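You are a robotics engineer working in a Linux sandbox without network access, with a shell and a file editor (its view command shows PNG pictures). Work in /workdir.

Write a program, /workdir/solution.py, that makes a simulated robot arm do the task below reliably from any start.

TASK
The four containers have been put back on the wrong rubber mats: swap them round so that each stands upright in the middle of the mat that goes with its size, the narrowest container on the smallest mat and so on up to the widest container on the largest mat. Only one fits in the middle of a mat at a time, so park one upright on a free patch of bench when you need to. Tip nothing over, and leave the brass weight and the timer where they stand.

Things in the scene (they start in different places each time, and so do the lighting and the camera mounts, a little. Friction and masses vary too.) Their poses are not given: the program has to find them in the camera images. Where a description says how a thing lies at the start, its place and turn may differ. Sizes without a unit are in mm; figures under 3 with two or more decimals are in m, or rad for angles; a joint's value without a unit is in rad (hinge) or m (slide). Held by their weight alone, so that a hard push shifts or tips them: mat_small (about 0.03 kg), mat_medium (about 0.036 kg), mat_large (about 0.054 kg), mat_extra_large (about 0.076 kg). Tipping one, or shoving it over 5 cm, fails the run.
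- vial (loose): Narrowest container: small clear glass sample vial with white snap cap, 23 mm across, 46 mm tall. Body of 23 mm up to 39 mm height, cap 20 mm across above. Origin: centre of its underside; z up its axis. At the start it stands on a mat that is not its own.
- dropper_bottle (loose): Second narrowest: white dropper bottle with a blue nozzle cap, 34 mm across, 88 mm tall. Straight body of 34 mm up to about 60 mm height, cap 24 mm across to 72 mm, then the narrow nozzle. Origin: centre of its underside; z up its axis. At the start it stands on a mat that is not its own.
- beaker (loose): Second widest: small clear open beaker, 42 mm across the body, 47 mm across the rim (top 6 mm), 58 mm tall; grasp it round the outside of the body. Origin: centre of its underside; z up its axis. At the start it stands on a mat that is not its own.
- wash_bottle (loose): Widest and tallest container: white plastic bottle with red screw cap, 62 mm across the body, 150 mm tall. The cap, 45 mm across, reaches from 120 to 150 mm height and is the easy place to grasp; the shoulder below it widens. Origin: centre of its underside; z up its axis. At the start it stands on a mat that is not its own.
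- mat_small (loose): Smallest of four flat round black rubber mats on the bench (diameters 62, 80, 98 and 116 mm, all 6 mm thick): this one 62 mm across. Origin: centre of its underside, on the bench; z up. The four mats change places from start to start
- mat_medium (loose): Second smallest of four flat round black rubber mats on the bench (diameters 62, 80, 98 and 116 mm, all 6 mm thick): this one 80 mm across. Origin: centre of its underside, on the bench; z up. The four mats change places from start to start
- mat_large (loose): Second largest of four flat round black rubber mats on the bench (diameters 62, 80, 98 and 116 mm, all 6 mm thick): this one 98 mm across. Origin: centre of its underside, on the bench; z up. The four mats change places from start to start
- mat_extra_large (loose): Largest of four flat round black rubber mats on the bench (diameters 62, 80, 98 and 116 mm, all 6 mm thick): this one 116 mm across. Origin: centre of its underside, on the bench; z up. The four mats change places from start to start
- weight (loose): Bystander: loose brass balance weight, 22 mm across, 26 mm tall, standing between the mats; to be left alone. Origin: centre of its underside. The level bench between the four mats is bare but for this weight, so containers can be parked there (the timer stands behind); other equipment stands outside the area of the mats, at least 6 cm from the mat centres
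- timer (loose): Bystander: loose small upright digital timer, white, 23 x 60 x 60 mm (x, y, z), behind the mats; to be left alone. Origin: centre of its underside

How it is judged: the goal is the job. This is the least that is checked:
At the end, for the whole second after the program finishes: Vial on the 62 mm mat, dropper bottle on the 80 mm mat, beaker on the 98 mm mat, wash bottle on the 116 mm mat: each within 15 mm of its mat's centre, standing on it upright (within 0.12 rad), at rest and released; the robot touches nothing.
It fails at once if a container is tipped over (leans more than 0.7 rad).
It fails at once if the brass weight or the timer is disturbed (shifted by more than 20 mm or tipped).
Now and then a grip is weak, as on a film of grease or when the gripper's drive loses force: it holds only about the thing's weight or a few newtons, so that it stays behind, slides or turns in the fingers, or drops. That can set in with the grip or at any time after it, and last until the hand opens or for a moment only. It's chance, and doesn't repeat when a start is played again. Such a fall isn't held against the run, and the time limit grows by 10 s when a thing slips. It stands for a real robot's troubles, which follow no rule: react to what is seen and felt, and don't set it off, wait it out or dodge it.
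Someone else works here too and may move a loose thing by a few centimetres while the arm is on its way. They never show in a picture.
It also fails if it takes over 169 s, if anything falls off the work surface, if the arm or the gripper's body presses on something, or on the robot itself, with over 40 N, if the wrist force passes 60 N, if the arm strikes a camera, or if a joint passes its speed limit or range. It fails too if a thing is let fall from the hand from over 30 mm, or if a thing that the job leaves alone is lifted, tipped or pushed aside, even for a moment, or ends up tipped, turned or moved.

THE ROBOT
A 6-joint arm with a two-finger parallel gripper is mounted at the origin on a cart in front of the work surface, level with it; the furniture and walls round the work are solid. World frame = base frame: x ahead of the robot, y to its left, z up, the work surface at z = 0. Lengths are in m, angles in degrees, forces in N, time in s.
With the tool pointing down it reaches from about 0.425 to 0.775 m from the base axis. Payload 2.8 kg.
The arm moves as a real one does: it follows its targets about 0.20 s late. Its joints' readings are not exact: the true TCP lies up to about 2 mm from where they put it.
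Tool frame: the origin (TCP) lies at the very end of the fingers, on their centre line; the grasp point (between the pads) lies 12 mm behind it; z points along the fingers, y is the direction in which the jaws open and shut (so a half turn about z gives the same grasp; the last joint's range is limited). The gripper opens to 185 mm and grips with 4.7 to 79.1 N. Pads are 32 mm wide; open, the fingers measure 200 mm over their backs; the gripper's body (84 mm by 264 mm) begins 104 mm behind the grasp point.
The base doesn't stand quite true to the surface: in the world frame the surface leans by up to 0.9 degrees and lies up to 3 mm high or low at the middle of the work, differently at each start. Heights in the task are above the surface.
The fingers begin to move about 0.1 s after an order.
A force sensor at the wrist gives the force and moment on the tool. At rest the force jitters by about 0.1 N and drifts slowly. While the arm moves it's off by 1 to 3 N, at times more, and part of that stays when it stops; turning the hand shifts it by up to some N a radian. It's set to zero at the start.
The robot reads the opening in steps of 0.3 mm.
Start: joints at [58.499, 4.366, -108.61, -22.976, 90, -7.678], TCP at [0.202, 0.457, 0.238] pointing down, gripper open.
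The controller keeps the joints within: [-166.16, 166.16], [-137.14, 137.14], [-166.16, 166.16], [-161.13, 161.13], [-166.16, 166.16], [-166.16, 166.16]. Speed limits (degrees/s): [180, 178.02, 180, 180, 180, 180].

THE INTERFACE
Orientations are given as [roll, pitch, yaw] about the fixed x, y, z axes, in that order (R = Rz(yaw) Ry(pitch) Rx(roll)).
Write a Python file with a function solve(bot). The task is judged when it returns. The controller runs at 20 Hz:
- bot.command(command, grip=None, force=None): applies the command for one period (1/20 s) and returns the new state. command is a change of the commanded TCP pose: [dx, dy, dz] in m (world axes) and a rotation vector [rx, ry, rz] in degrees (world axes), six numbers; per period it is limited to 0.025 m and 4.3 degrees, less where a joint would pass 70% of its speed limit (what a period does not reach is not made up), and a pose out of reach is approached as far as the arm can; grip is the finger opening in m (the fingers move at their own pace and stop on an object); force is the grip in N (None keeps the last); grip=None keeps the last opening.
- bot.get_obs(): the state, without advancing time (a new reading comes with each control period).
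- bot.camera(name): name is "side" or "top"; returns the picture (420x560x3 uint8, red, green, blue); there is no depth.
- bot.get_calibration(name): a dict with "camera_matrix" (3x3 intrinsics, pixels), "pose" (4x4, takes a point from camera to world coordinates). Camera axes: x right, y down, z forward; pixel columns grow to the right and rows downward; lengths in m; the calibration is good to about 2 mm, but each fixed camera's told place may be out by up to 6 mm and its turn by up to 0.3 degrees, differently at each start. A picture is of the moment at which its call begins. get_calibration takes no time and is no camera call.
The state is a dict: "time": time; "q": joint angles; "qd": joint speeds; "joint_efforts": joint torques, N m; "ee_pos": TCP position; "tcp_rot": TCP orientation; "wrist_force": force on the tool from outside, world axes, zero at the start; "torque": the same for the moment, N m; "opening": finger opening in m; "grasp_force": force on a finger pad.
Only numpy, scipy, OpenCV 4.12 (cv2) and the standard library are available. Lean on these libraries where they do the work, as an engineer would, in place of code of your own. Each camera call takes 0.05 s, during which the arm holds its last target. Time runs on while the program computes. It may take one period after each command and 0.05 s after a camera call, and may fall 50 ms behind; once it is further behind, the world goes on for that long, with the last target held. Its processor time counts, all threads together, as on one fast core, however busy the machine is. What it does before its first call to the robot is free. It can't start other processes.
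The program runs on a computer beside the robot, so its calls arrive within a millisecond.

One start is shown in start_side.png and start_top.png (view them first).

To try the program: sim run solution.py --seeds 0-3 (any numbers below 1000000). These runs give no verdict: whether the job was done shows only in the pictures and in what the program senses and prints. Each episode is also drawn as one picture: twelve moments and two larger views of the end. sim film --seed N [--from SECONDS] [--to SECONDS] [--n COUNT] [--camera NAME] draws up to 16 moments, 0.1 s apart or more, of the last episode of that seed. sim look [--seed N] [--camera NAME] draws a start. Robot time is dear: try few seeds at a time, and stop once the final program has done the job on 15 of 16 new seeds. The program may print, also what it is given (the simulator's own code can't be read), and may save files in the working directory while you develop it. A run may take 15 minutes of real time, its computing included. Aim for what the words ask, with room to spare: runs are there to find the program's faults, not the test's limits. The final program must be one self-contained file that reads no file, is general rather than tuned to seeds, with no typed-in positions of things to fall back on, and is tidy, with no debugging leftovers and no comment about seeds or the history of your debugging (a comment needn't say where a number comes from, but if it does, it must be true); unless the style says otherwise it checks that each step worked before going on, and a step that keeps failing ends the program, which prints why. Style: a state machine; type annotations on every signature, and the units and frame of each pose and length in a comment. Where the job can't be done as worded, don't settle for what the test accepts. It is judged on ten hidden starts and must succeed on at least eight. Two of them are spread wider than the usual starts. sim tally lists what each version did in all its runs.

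View /workdir/start_side.png

View /workdir/start_top.png

```bash
cd /workdir; ls -la; sim --help; sim run --help; sim look --help; sim film --help; nproc; python3 -c "import cv2,scipy,numpy,sys;print(sys.version,cv2.__version__,scipy.__version__,numpy.__version__)"; python3 -c "import matplotlib"
```

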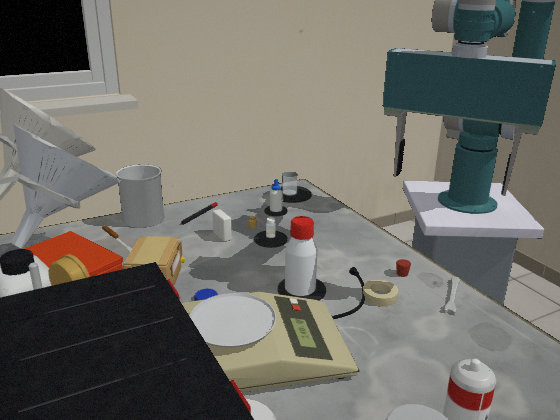

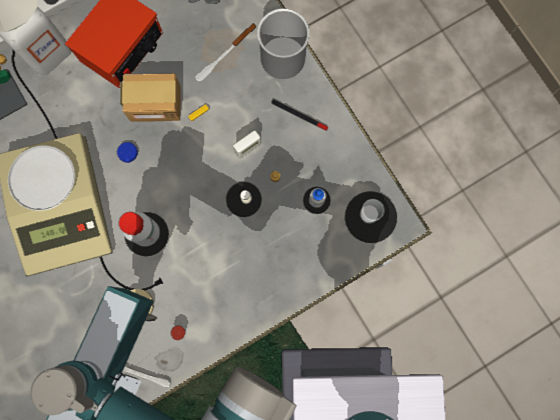

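```text
total 688
drwxr-xr-x  3 agent agent   4096 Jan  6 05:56 .
drwxr-xr-x 23 root  root    4096 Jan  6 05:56 ..
drwxr-xr-x  2 agent agent   4096 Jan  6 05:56 pics
-rw-r--r--  1 agent agent 364214 Jan  1  1970 start_side.png
-rw-r--r--  1 agent agent 327094 Jan  1  1970 start_top.png
usage: sim [-h] {run,look,film,tally} ...

positional arguments:
  {run,look,film,tally}

options:
  -h, --help            show this help message and exit
usage: sim run [-h] [--seeds SEEDS] [--film] program

positional arguments:
  program

options:
  -h, --help     show this help message and exit
  --seeds SEEDS
  --film
usage: sim look [-h] [--seed SEED] [--camera CAMERA]

options:
  -h, --help       show this help message and exit
  --seed SEED
  --camera CAMERA
usage: sim film [-h] [--seed SEED] [--from START] [--to STOP] [--n N]
                [--camera CAMERA]

options:
  -h, --help       show this help message and exit
  --seed SEED
  --from START
  --to STOP
  --n N
  --camera CAMERA
4
3.13.15 (main, Aug  5 2026, 12:25:43) [GCC 15.3.0] 4.12.0 1.16.1 2.3.5
Traceback (most recent call last):
  File "<string>", line 1, in <module>
    import matplotlib
ModuleNotFoundError: No module named 'matplotlib'
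```

```bash
cd /workdir; for s in 0 1 2 3; do sim look --seed $s; done; ls pics
mkdir -p data
cat > grab.py <<'E'
import numpy as np, cv2, pickle, os, time
def solve(bot):
    o=bot.get_obs(); print(o)
    d={}
    for n in ("top","side"):
        d[n]=bot.camera(n); d[n+"_cal"]=bot.get_calibration(n); print(d[n+"_cal"])
    d["top2"]=bot.camera("top")
    print(np.abs(d["top"].astype(float)-d["top2"]).mean(), os.getcwd())
    pickle.dump(d,open(f"/workdir/data/g_{time.time_ns()}.pkl","wb"))
E
time sim run grab.py --seeds 0-1; ls data
```

```text
picture: /workdir/pics/look_1.png
picture: /workdir/pics/look_2.png
picture: /workdir/pics/look_3.png
picture: /workdir/pics/look_4.png
look_1.png
look_2.png
look_3.png
look_4.png
seed 0: ran (1.45 s)
  peaks (forces smoothed over 0.04 s; joint_speed as a share of its limit): {'wrist_N': 0.15, 'joint_speed': 0.0}
  printed:
    {'time': 0.0, 'q': array([  58.4980203 ,    4.39697346, -108.65646332,  -22.94498925,
             90.00038742,   -7.68053044]), 'qd': array([ 0.08922389, -0.03891846, -0.1956414 , -0.07406003, -0.13467573,
           -0.0165939 ]), 'joint_efforts': array([-3.07429717e-02, -2.78426988e+01,  2.37131006e+01, -5.42458165e+00,
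           -1.74799392e-02,  1.40042432e-02]), 'ee_pos': array([0.20169904, 0.45699932, 0.23773139]), 'tcp_rot': array([-1.79985122e+02,  1.07422833e-01,  6.61785643e+01]), 'wrist_force': array([0., 0., 0.]), 'torque': array([-5.37591137e-05, -7.56407904e-04,  4.57559008e-04]), 'grasp_force': 0.0, 'opening': 0.184704}
    {'camera_matrix': array([[613.9674526 ,   0.        , 277.80044783],
           [  0.        , 613.9674526 , 208.57394968],
           [  0.        ,   0.        ,   1.        ]]), 'pose': array([[ 0.00259825, -0.98493609,  0.17289925,  0.29977085],
           [-0.99997843, -0.00151606,  0.00639084,  0.19457221],
           [-0.00603244, -0.17291212, -0.98491878,  1.33712611],
           [ 0.        ,  0.        ,  0.        ,  1.        ]])}
    {'camera_matrix': array([[531.57302562,   0.        , 277.57729801],
           [  0.        , 531.57302562, 203.49940291],
           [  0.        ,   0.        ,   1.        ]]), 'pose': array([[-0.99967336,  0.00199259,  0.02547937,  0.47451484],
           [-0.02250025,  0.40419059, -0.914398  ,  1.39314383],
           [-0.01212054, -0.91467262, -0.40401373,  0.58008194],
           [ 0.        ,  0.        ,  0.        ,  1.        ]])}
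    0.7407057823129252 /workdir
seed 1: ran (1.45 s)
  peaks (forces smoothed over 0.04 s; joint_speed as a share of its limit): {'wrist_N': 0.15, 'joint_speed': 0.0}
  printed:
    {'time': 0.0, 'q': array([  58.49978263,    4.39772561, -108.65849093,  -22.946502  ,
             90.00094536,   -7.67695401]), 'qd': array([-0.0361182 ,  0.03047322, -0.12631905, -0.00840827,  0.18906115,
            0.12082411]), 'joint_efforts': array([-2.21120333e-01, -2.74309296e+01,  2.38434118e+01, -5.44003747e+00,
            1.15217819e-02,  3.25621338e-02]), 'ee_pos': array([0.20167916, 0.45700123, 0.23771395]), 'tcp_rot': array([-1.79984407e+02,  1.08604881e-01,  6.61767505e+01]), 'wrist_force': array([0., 0., 0.]), 'torque': array([0.0087672 , 0.00584446, 0.00330358]), 'grasp_force': 0.0, 'opening': 0.184704}
    {'camera_matrix': array([[613.9674526 ,   0.        , 277.80044783],
           [  0.        , 613.9674526 , 208.57394968],
           [  0.        ,   0.        ,   1.        ]]), 'pose': array([[-0.01905279, -0.99043995,  0.13662245,  0.31573143],
           [-0.99980632,  0.01819994, -0.00748887,  0.19613787],
           [ 0.00493076, -0.13673867, -0.99059488,  1.33226645],
           [ 0.        ,  0.        ,  0.        ,  1.        ]])}
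    {'camera_matrix': array([[531.57302562,   0.        , 277.57729801],
           [  0.        , 531.57302562, 203.49940291],
           [  0.        ,   0.        ,   1.        ]]), 'pose': array([[-0.99996254, -0.00758523,  0.00416938,  0.49928204],
           [-0.0069301 ,  0.41301181, -0.9106993 ,  1.40342215],
           [ 0.00518586, -0.91069408, -0.4130489 ,  0.58963765],
           [ 0.        ,  0.        ,  0.        ,  1.        ]])}
    0.7666780045351473 /workdir
2 run
g_1799215058220276783.pkl
g_1799215058394448501.pkl

real	0m4.775s
user	0m0.026s
sys	0m0.005s
```

View /workdir/pics/look_1.png

View /workdir/pics/look_2.png

View /workdir/pics/look_3.png

View /workdir/pics/look_4.png

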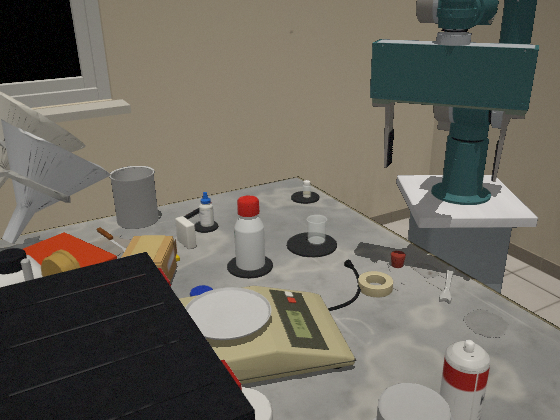

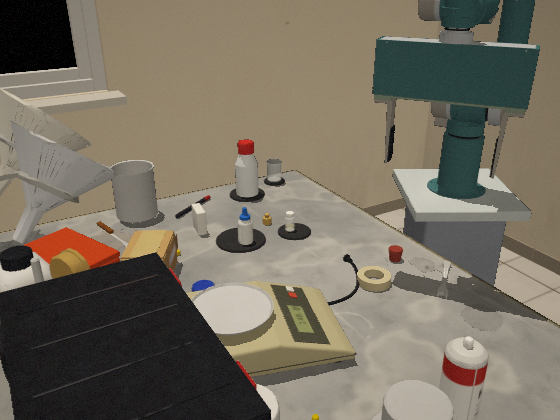

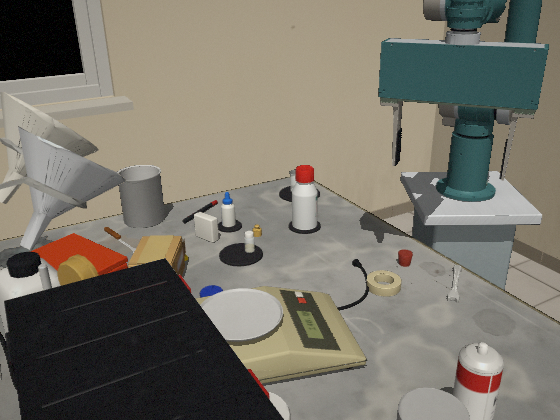

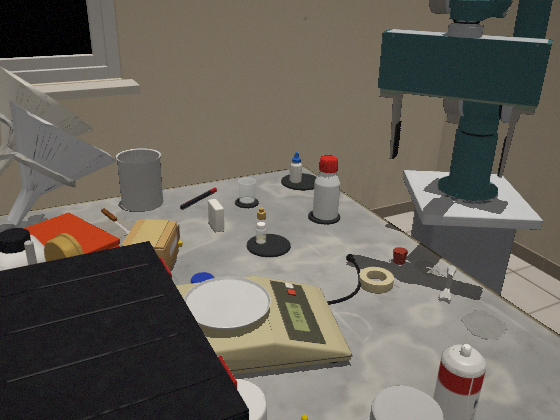

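```bash
cd /workdir; rm data/*; cat > grab.py <<'E'
import numpy as np, cv2, pickle, os, time
def solve(bot):
    d={}
    for n in ("top","side"):
        d[n]=bot.camera(n); d[n+"_cal"]=bot.get_calibration(n)
    f=f"/workdir/data/g_{time.time_ns()}.pkl"
    pickle.dump(d,open(f,"wb")); print(f)
E
sim run grab.py --seeds 0-19 > g.log; python3 - <<'E'
import re,os
t=open('g.log').read()
for s,f in re.findall(r'seed (\d+):.*?(/workdir/data/g_\d+.pkl)',t,re.S): os.rename(f,f'data/s{s}.pkl')
import pickle,cv2,numpy as np
def ortho(im,cal,z=0.006,res=0.001):
    xs=np.arange(0.9,0.3,-res); ys=np.arange(0.5,-0.3,-res)
    X,Y=np.meshgrid(xs,ys,indexing='ij'); P=np.stack([X,Y,0*X+z],-1)
    T=cal['pose'];K=cal['camera_matrix'];c=(P-T[:3,3])@T[:3,:3]; u=c@K.T; u=(u[...,:2]/u[...,2:]).astype(np.float32)
    return cv2.remap(im,u[...,0],u[...,1],cv2.INTER_CUBIC)
ims=[]
for s in range(20):
    d=pickle.load(open(f'data/s{s}.pkl','rb'))
    ims.append(d['top'][90:330,80:460,::-1])
    print(s,d['top_cal']['pose'][:3,3].round(3),d['side_cal']['pose'][:3,3].round(3))
cv2.imwrite('m.png',np.vstack([np.hstack(ims[i:i+4]) for i in range(0,20,4)]))
d=pickle.load(open(f'data/s0.pkl','rb'))
o=ortho(d['top'],d['top_cal'])[...,::-1].copy()
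for i in range(0,800,100): cv2.line(o,(i,0),(i,600),(0,255,255),1); cv2.putText(o,f'{0.5-i/1000:.1f}',(i+2,12),0,.4,(0,255,255))
for i in range(0,600,100): cv2.line(o,(0,i),(800,i),(0,255,255),1); cv2.putText(o,f'{0.9-i/1000:.1f}',(2,i+25),0,.4,(0,255,255))
cv2.imwrite('o.png',o)
E
```

View /workdir/m.png

View /workdir/o.png

```text
0 [0.3   0.195 1.337] [0.475 1.393 0.58 ]
1 [0.316 0.196 1.332] [0.499 1.403 0.59 ]
2 [0.282 0.173 1.357] [0.495 1.392 0.598]
3 [0.281 0.181 1.348] [0.465 1.393 0.584]
4 [0.313 0.197 1.331] [0.486 1.406 0.591]
5 [0.276 0.176 1.356] [0.503 1.385 0.591]
6 [0.298 0.171 1.362] [0.484 1.391 0.597]
7 [0.291 0.188 1.326] [0.472 1.372 0.577]
8 [0.282 0.202 1.349] [0.506 1.407 0.583]
9 [0.287 0.196 1.355] [0.499 1.381 0.567]
10 [0.302 0.182 1.364] [0.495 1.415 0.576]
11 [0.269 0.198 1.324] [0.476 1.398 0.563]
12 [0.267 0.195 1.358] [0.492 1.391 0.58 ]
13 [0.311 0.174 1.338] [0.506 1.378 0.577]
14 [0.266 0.197 1.326] [0.503 1.415 0.565]
15 [0.276 0.163 1.324] [0.505 1.374 0.596]
16 [0.276 0.197 1.362] [0.509 1.393 0.581]
17 [0.292 0.186 1.326] [0.482 1.371 0.601]
18 [0.253 0.178 1.351] [0.472 1.394 0.606]
19 [0.269 0.174 1.354] [0.477 1.408 0.58 ]
```

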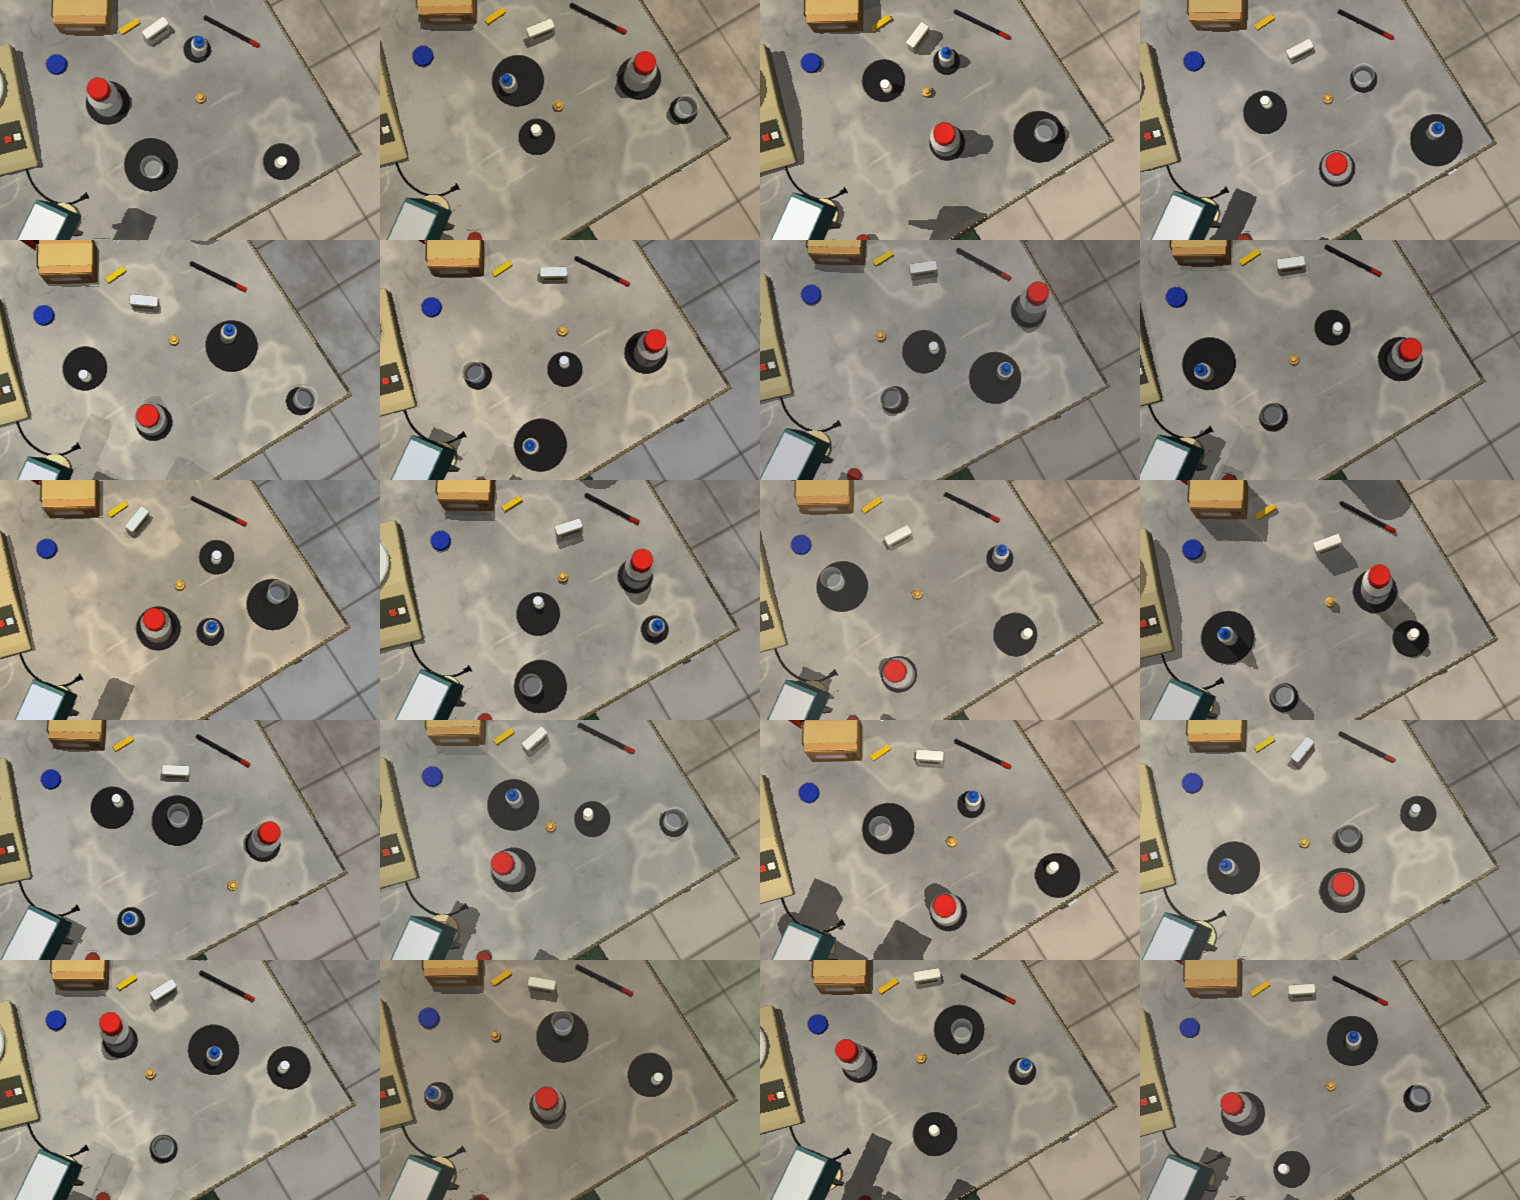

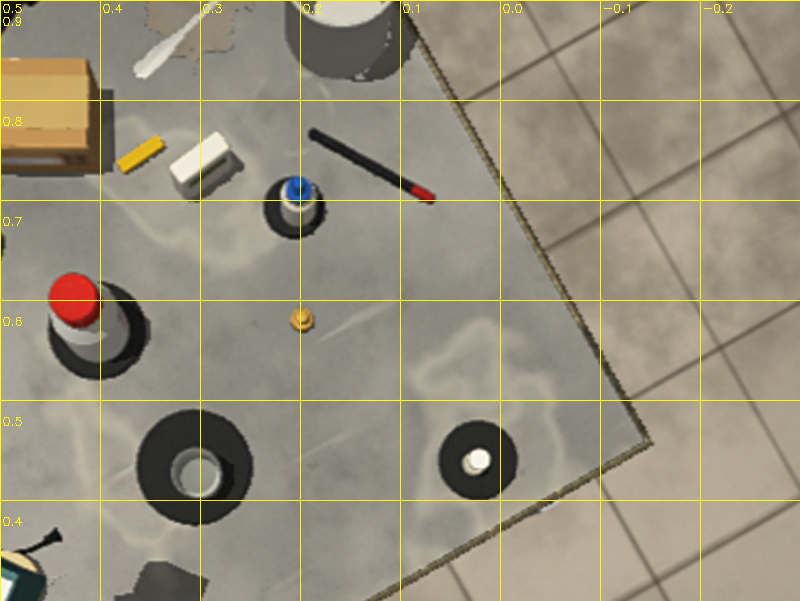

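```bash
cd /workdir; cat > ex1.py <<'E'
import numpy as np, cv2, pickle, os, time
from scipy.spatial.transform import Rotation as R
def solve(bot):
    o=bot.get_obs(); P=[o['ee_pos'].copy(),R.from_euler('xyz',o['tcp_rot'],degrees=True)]
    log=[]; shots=[]
    def go(p,r,T,grip=None):
        n=int(T*20); p0,r0=P; rv=(r*r0.inv()).as_rotvec(degrees=True); s0=0
        for i in range(1,n+1):
            t=i/n; s=t*t*(3-2*t)
            o=bot.command(np.r_[(np.array(p)-p0)*(s-s0),rv*(s-s0)],grip); s0=s; log.append(o)
        P[:]=np.array(p,float),r
    def wait(T,grip=None):
        for i in range(int(T*20)): log.append(bot.command(np.zeros(6),grip))
    def shot():
        o=bot.get_obs(); shots.append((o,bot.camera('top'),bot.camera('side'))); print(o['time'],o['ee_pos'].round(4),P[0],o['tcp_rot'].round(2),o['q'].round(1),o['opening'],o['wrist_force'].round(2))
    def rot(yaw,tilt): return R.from_euler('z',yaw,degrees=True)*R.from_euler('y',-tilt,degrees=True)*R.from_euler('x',180,degrees=True)
    shot()
    go([0.62,0.2,0.22],rot(18,60),2.5,0.08); wait(.6); shot(); wait(1.0,0.0); shot()
    go([0.55,0.2,0.2],rot(18,0),2,0.08); wait(.6); shot()
    go([0.55,0.2,0.2],rot(90,0),1.5,0.08); wait(.6); shot()
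    go([0.2,0.457,0.238],rot(66,0),2); wait(.6); shot()
    pickle.dump((log,shots,bot.get_calibration('top'),bot.get_calibration('side')),open('/workdir/data/ex1.pkl','wb'))
E
sim run ex1.py --seeds 0; python3 - <<'E'
import pickle,cv2,numpy as np
log,shots,_,_=pickle.load(open('data/ex1.pkl','rb'))
cv2.imwrite('m.png',np.vstack([np.hstack([s[k][...,::-1] for s in shots[1:5]]) for k in (1,2)]))
for o in log[:95:2]: print(round(o['time'],2),o['ee_pos'].round(4),o['opening'],o['wrist_force'].round(2),round(o['grasp_force'],1))
ims=[]
for s in (0,2,6,10,11,17):
    d=pickle.load(open(f'data/s{s}.pkl','rb'))
    ims.append(cv2.resize(d['top'][110:330,130:420,::-1],None,fx=2.4,fy=2.4,interpolation=cv2.INTER_CUBIC))
cv2.imwrite('o.png',np.vstack([np.hstack(ims[i:i+3]) for i in range(0,6,3)]))
E
```

View /workdir/m.png

View /workdir/o.png

```text
seed 0: ran (13.3 s)
  peaks (forces smoothed over 0.04 s; joint_speed as a share of its limit): {'wrist_N': 1.15, 'joint_speed': 0.58}
  printed:
    0.0 [0.2017 0.457  0.2377] [0.20169904 0.45699932 0.23773139] [-1.7999e+02  1.1000e-01  6.6180e+01] [  58.5    4.4 -108.7  -22.9   90.    -7.7] 0.184704 [0. 0. 0.]
    3.2 [0.6201 0.2006 0.221 ] [0.62 0.2  0.22] [179.96 -60.12  18.04] [   8.5   58.4 -124.3 -152.5   98.2   -4.8] 0.079872 [ 1.49 -3.2   4.73]
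    4.3 [0.6202 0.2004 0.2208] [0.62 0.2  0.22] [179.99 -60.11  18.  ] [   8.5   58.5 -124.3 -152.5   98.2   -4.8] 0.000312 [ 1.46 -3.02  4.84]
    7.0 [0.5501 0.2003 0.2007] [0.55 0.2  0.2 ] [-1.7999e+02 -1.2000e-01  1.7990e+01] [ 13.4  19.6 -97.6 -27.3  90.   -4.5] 0.079872 [ 3.56 -2.18  0.06]
    9.2 [0.5501 0.2007 0.2006] [0.55 0.2  0.2 ] [ 1.7999e+02 -6.0000e-02  9.0030e+01] [ 13.5  19.6 -97.5 -27.1  90.1 -76.6] 0.079872 [-2.25 -0.09 -0.01]
    11.9 [0.2003 0.4573 0.2387] [0.2   0.457 0.238] [-1.7997e+02 -1.1000e-01  6.5970e+01] [  58.6    4.2 -108.9  -23.1   90.    -7.3] 0.079872 [ 0.25 -0.02 -0.05]
seed 0 drawn, picture: /workdir/pics/film_23_0.png
1 run
0.15 [0.2017 0.457  0.2377] 0.184704 [-0.01  0.06 -0.03] 0.0
0.25 [0.2017 0.457  0.2378] 0.180648 [ 0.01 -0.1  -0.42] 0.0
0.35 [0.2036 0.4582 0.2402] 0.164112 [-0.22  1.53  1.06] 0.0
0.45 [0.2087 0.4558 0.2406] 0.145704 [-0.14  0.64  0.77] 0.0
0.55 [0.2163 0.4504 0.2394] 0.12698399999999999 [-0.4   0.59 -0.71] 0.0
0.65 [0.2272 0.444  0.2391] 0.108264 [-0.39  1.18  0.46] 0.0
0.75 [0.241  0.436  0.2387] 0.08923199999999999 [-1.06 -0.28  1.1 ] 0.0
0.85 [0.2573 0.4264 0.2381] 0.08112 [ 0.35 -0.57  0.87] 0.0
0.95 [0.2758 0.4155 0.2374] 0.080184 [-0.04 -0.53  0.38] 0.0
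1.05 [0.2963 0.4034 0.2376] 0.079872 [0.53 0.09 1.42] 0.0
1.15 [0.3186 0.3905 0.2385] 0.079872 [ 1.2  -0.06  1.76] 0.0
1.25 [0.3425 0.3758 0.2377] 0.079872 [ 0.85 -0.46  1.84] 0.0
1.35 [0.3667 0.3611 0.2366] 0.079872 [0.73 0.28 0.81] 0.0
1.45 [0.3915 0.3459 0.2354] 0.079872 [ 1.22 -1.7   2.28] 0.0
1.55 [0.4163 0.3305 0.2342] 0.079872 [ 1.32 -0.35  2.9 ] 0.0
1.65 [0.4411 0.315  0.233 ] 0.079872 [ 1.76 -0.59  3.84] 0.0
1.75 [0.4655 0.2996 0.2317] 0.079872 [ 2.42 -0.45  3.96] 0.0
1.85 [0.4872 0.2838 0.2281] 0.079872 [ 2.05 -2.05  2.58] 0.0
1.95 [0.5096 0.2695 0.2267] 0.079872 [ 2.9  -2.02  3.2 ] 0.0
2.05 [0.5312 0.2561 0.226 ] 0.079872 [ 2.86 -2.11  4.03] 0.0
2.15 [0.5509 0.2436 0.2251] 0.079872 [ 1.35 -1.95  3.65] 0.0
2.25 [0.5687 0.2323 0.2243] 0.079872 [ 2.2  -2.72  4.8 ] 0.0
2.35 [0.5842 0.2225 0.2237] 0.079872 [ 1.94 -2.85  4.06] 0.0
2.45 [0.5971 0.2143 0.2231] 0.079872 [ 1.74 -2.51  4.16] 0.0
2.55 [0.6071 0.2079 0.2227] 0.079872 [ 1.79 -3.2   4.4 ] 0.0
2.65 [0.614  0.2037 0.2224] 0.079872 [ 2.05 -3.3   4.59] 0.0
2.75 [0.6177 0.2017 0.2219] 0.079872 [ 1.77 -2.97  4.29] 0.0
2.85 [0.6191 0.201  0.2216] 0.079872 [ 1.49 -3.36  4.75] 0.0
2.95 [0.6196 0.2008 0.2214] 0.079872 [ 1.58 -3.02  4.78] 0.0
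3.05 [0.6199 0.2007 0.2213] 0.079872 [ 1.62 -3.11  4.75] 0.0
3.15 [0.6201 0.2006 0.2211] 0.079872 [ 1.67 -3.1   4.5 ] 0.0
3.35 [0.6202 0.2005 0.2209] 0.079872 [ 1.54 -3.13  4.92] 0.0
3.45 [0.6202 0.2004 0.2208] 0.075816 [ 1.5  -3.09  4.74] 0.0
3.55 [0.6202 0.2004 0.2208] 0.059592 [ 1.53 -3.14  4.84] 0.0
3.65 [0.6202 0.2004 0.2208] 0.041184 [ 1.43 -3.02  4.81] 0.0
3.75 [0.6202 0.2004 0.2208] 0.022463999999999998 [ 1.52 -3.03  4.64] 0.0
3.85 [0.6202 0.2004 0.2207] 0.004992 [ 1.39 -3.02  4.78] 0.0
3.95 [0.6202 0.2004 0.2208] 0.000624 [ 1.49 -3.02  4.76] 0.0
4.05 [0.6203 0.2004 0.2208] 0.000312 [ 1.47 -3.1   4.69] 0.0
4.15 [0.6203 0.2004 0.2208] 0.000312 [ 1.31 -2.89  4.83] 0.0
4.25 [0.6202 0.2004 0.2208] 0.000312 [ 1.5  -2.96  4.8 ] 0.0
4.45 [0.6202 0.2004 0.2208] 0.000312 [ 1.48 -2.98  4.8 ] 0.0
4.55 [0.6202 0.2004 0.2208] 0.00468 [ 1.51 -2.92  4.87] 0.0
4.65 [0.6206 0.2004 0.2202] 0.020904 [ 1.76 -3.    4.38] 0.0
4.75 [0.6198 0.2001 0.2192] 0.039312 [ 1.43 -3.37  4.62] 0.0
4.85 [0.6183 0.1987 0.219 ] 0.058032 [ 1.81 -3.58  4.32] 0.0
4.95 [0.6162 0.1983 0.2182] 0.075504 [ 2.09 -2.98  4.33] 0.0
5.05 [0.6133 0.1983 0.2173] 0.07955999999999999 [ 2.04 -3.2   4.11] 0.0
```

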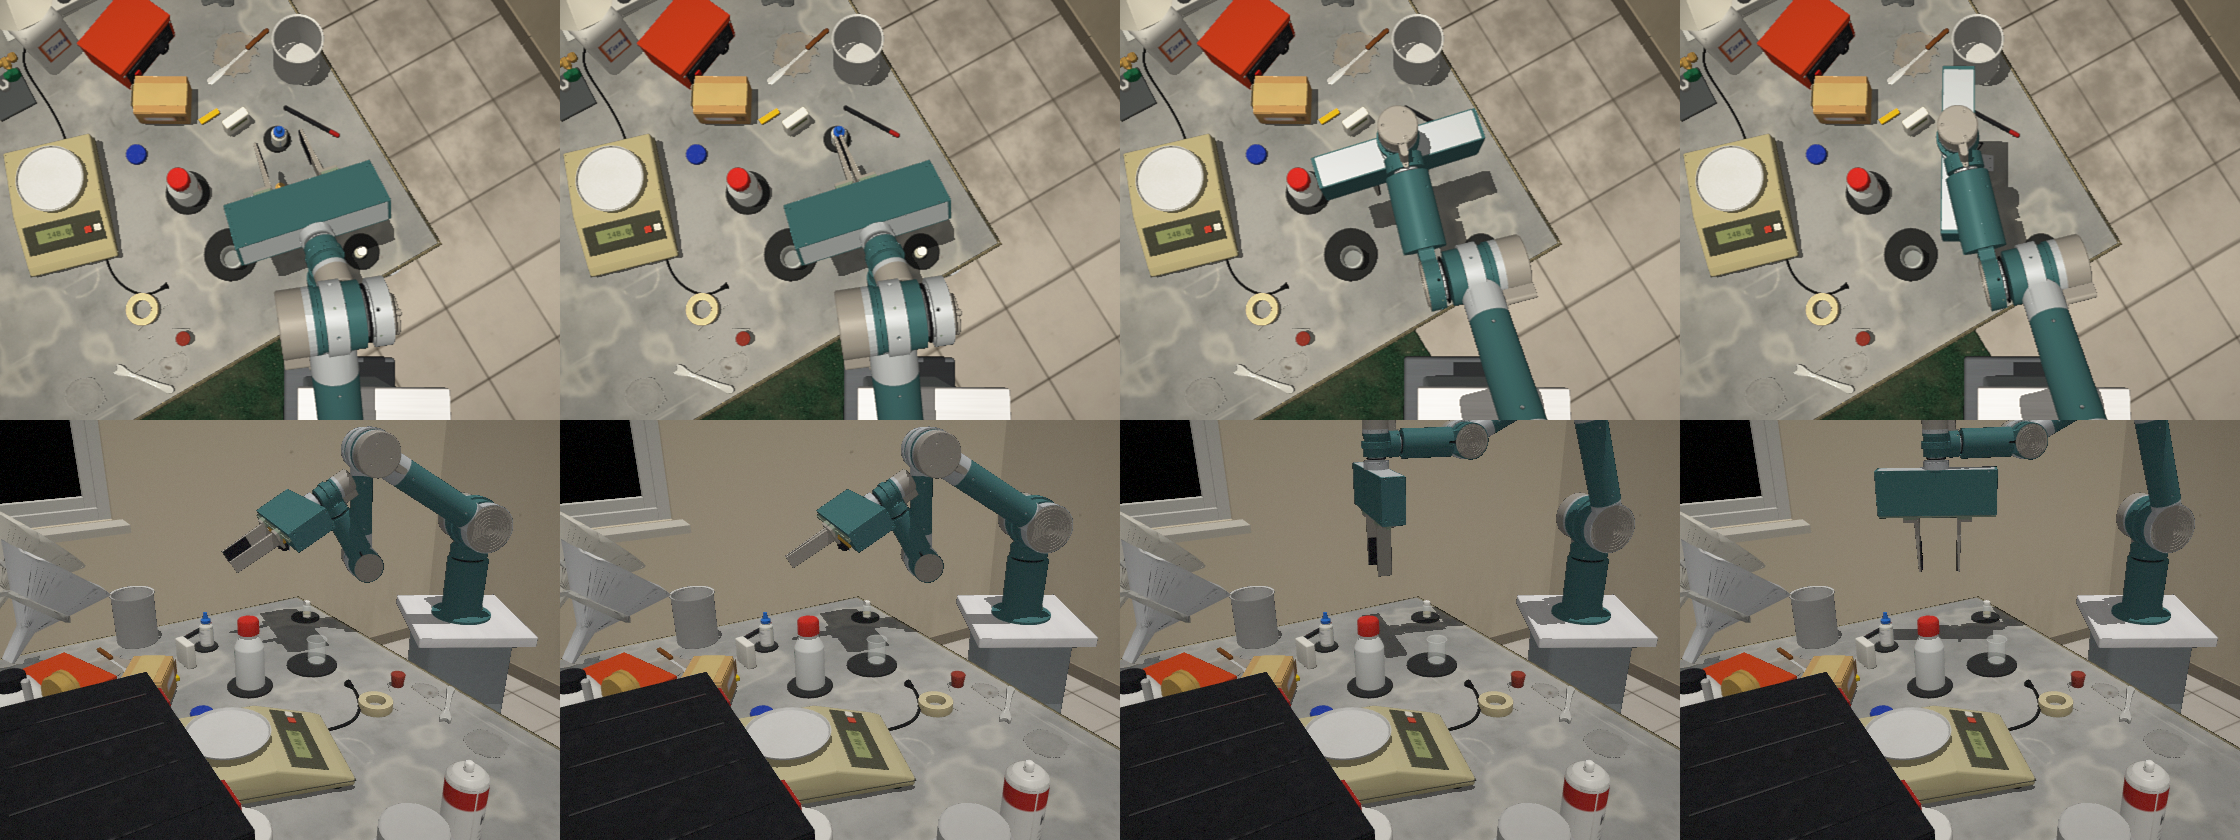

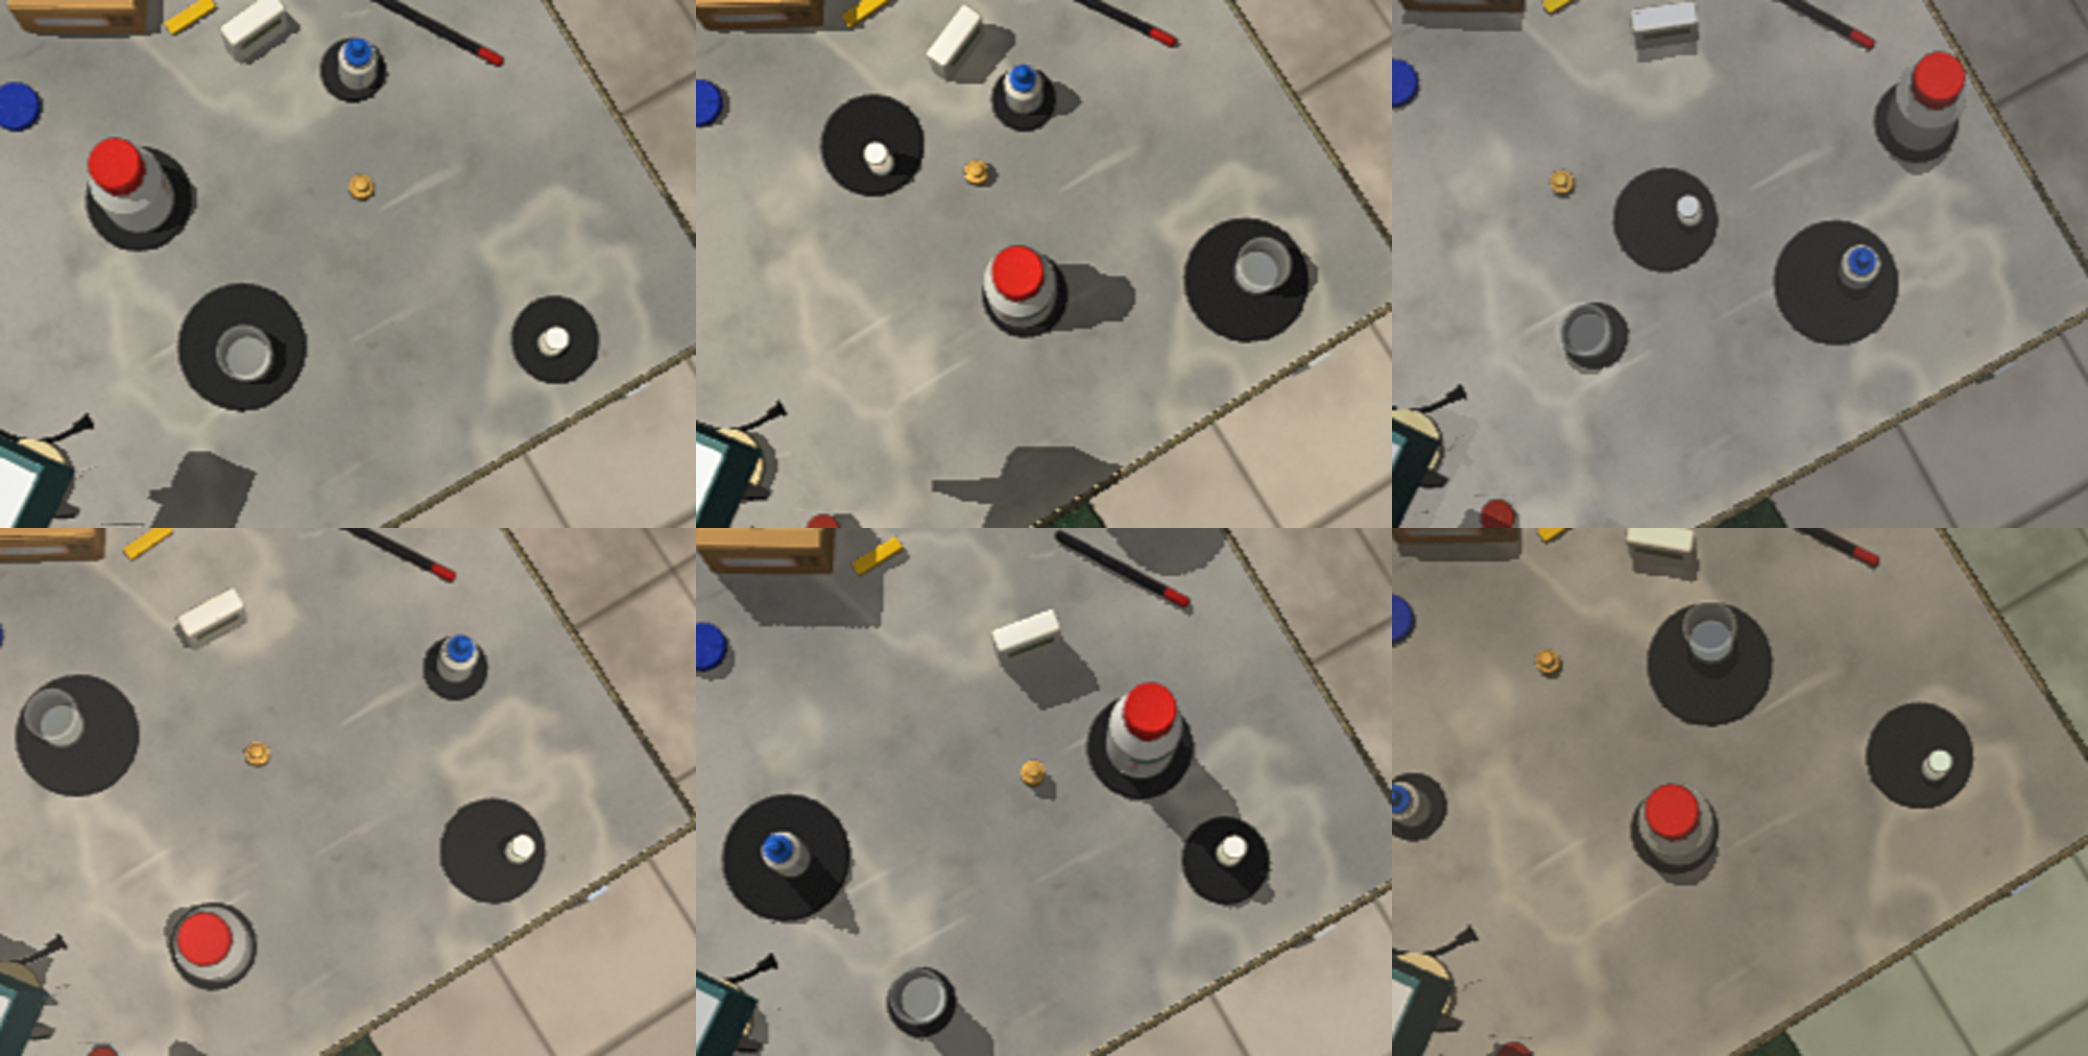

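```bash
cd /workdir; cat > t1.py <<'E'
import pickle,cv2,numpy as np, itertools
from scipy.spatial.transform import Rotation as R
log,shots,ct,cs=pickle.load(open('data/ex1.pkl','rb'))
def proj(cal,P):
    T=cal['pose'];K=cal['camera_matrix'];c=(P-T[:3,3])@T[:3,:3]; u=c@K.T; return u[...,:2]/u[...,2:]
rows=[]
for k,cal in ((1,ct),(2,cs)):
    row=[]
    for i in (1,3,4):
        s=shots[i];o=s[0];r=R.from_euler('xyz',o['tcp_rot'],degrees=True)
        c=proj(cal,r.apply([0,0,-0.12])+o['ee_pos']).astype(int); x0,y0=max(c[0]-100,0),max(c[1]-80,0)
        im=cv2.resize(s[k][y0:y0+160,x0:x0+200,::-1],None,fx=3.4,fy=3.4,interpolation=cv2.INTER_CUBIC)
        pts=[(x,y,z) for x in(-.042,.042) for y in(-.132,.132) for z in(-.116,-.21)]+[(x,y*o['opening'],0) for x in(-.016,.016) for y in(-.5,.5)]
        for u in proj(cal,r.apply(pts)+o['ee_pos']): cv2.circle(im,tuple((((u-[x0,y0])+.5)*3.4-.5).astype(int)),2,(0,0,255),-1)
        row.append(im)
    rows.append(np.hstack(row))
cv2.imwrite('m.png',np.vstack(rows))
E
python3 t1.py
```

View /workdir/m.png

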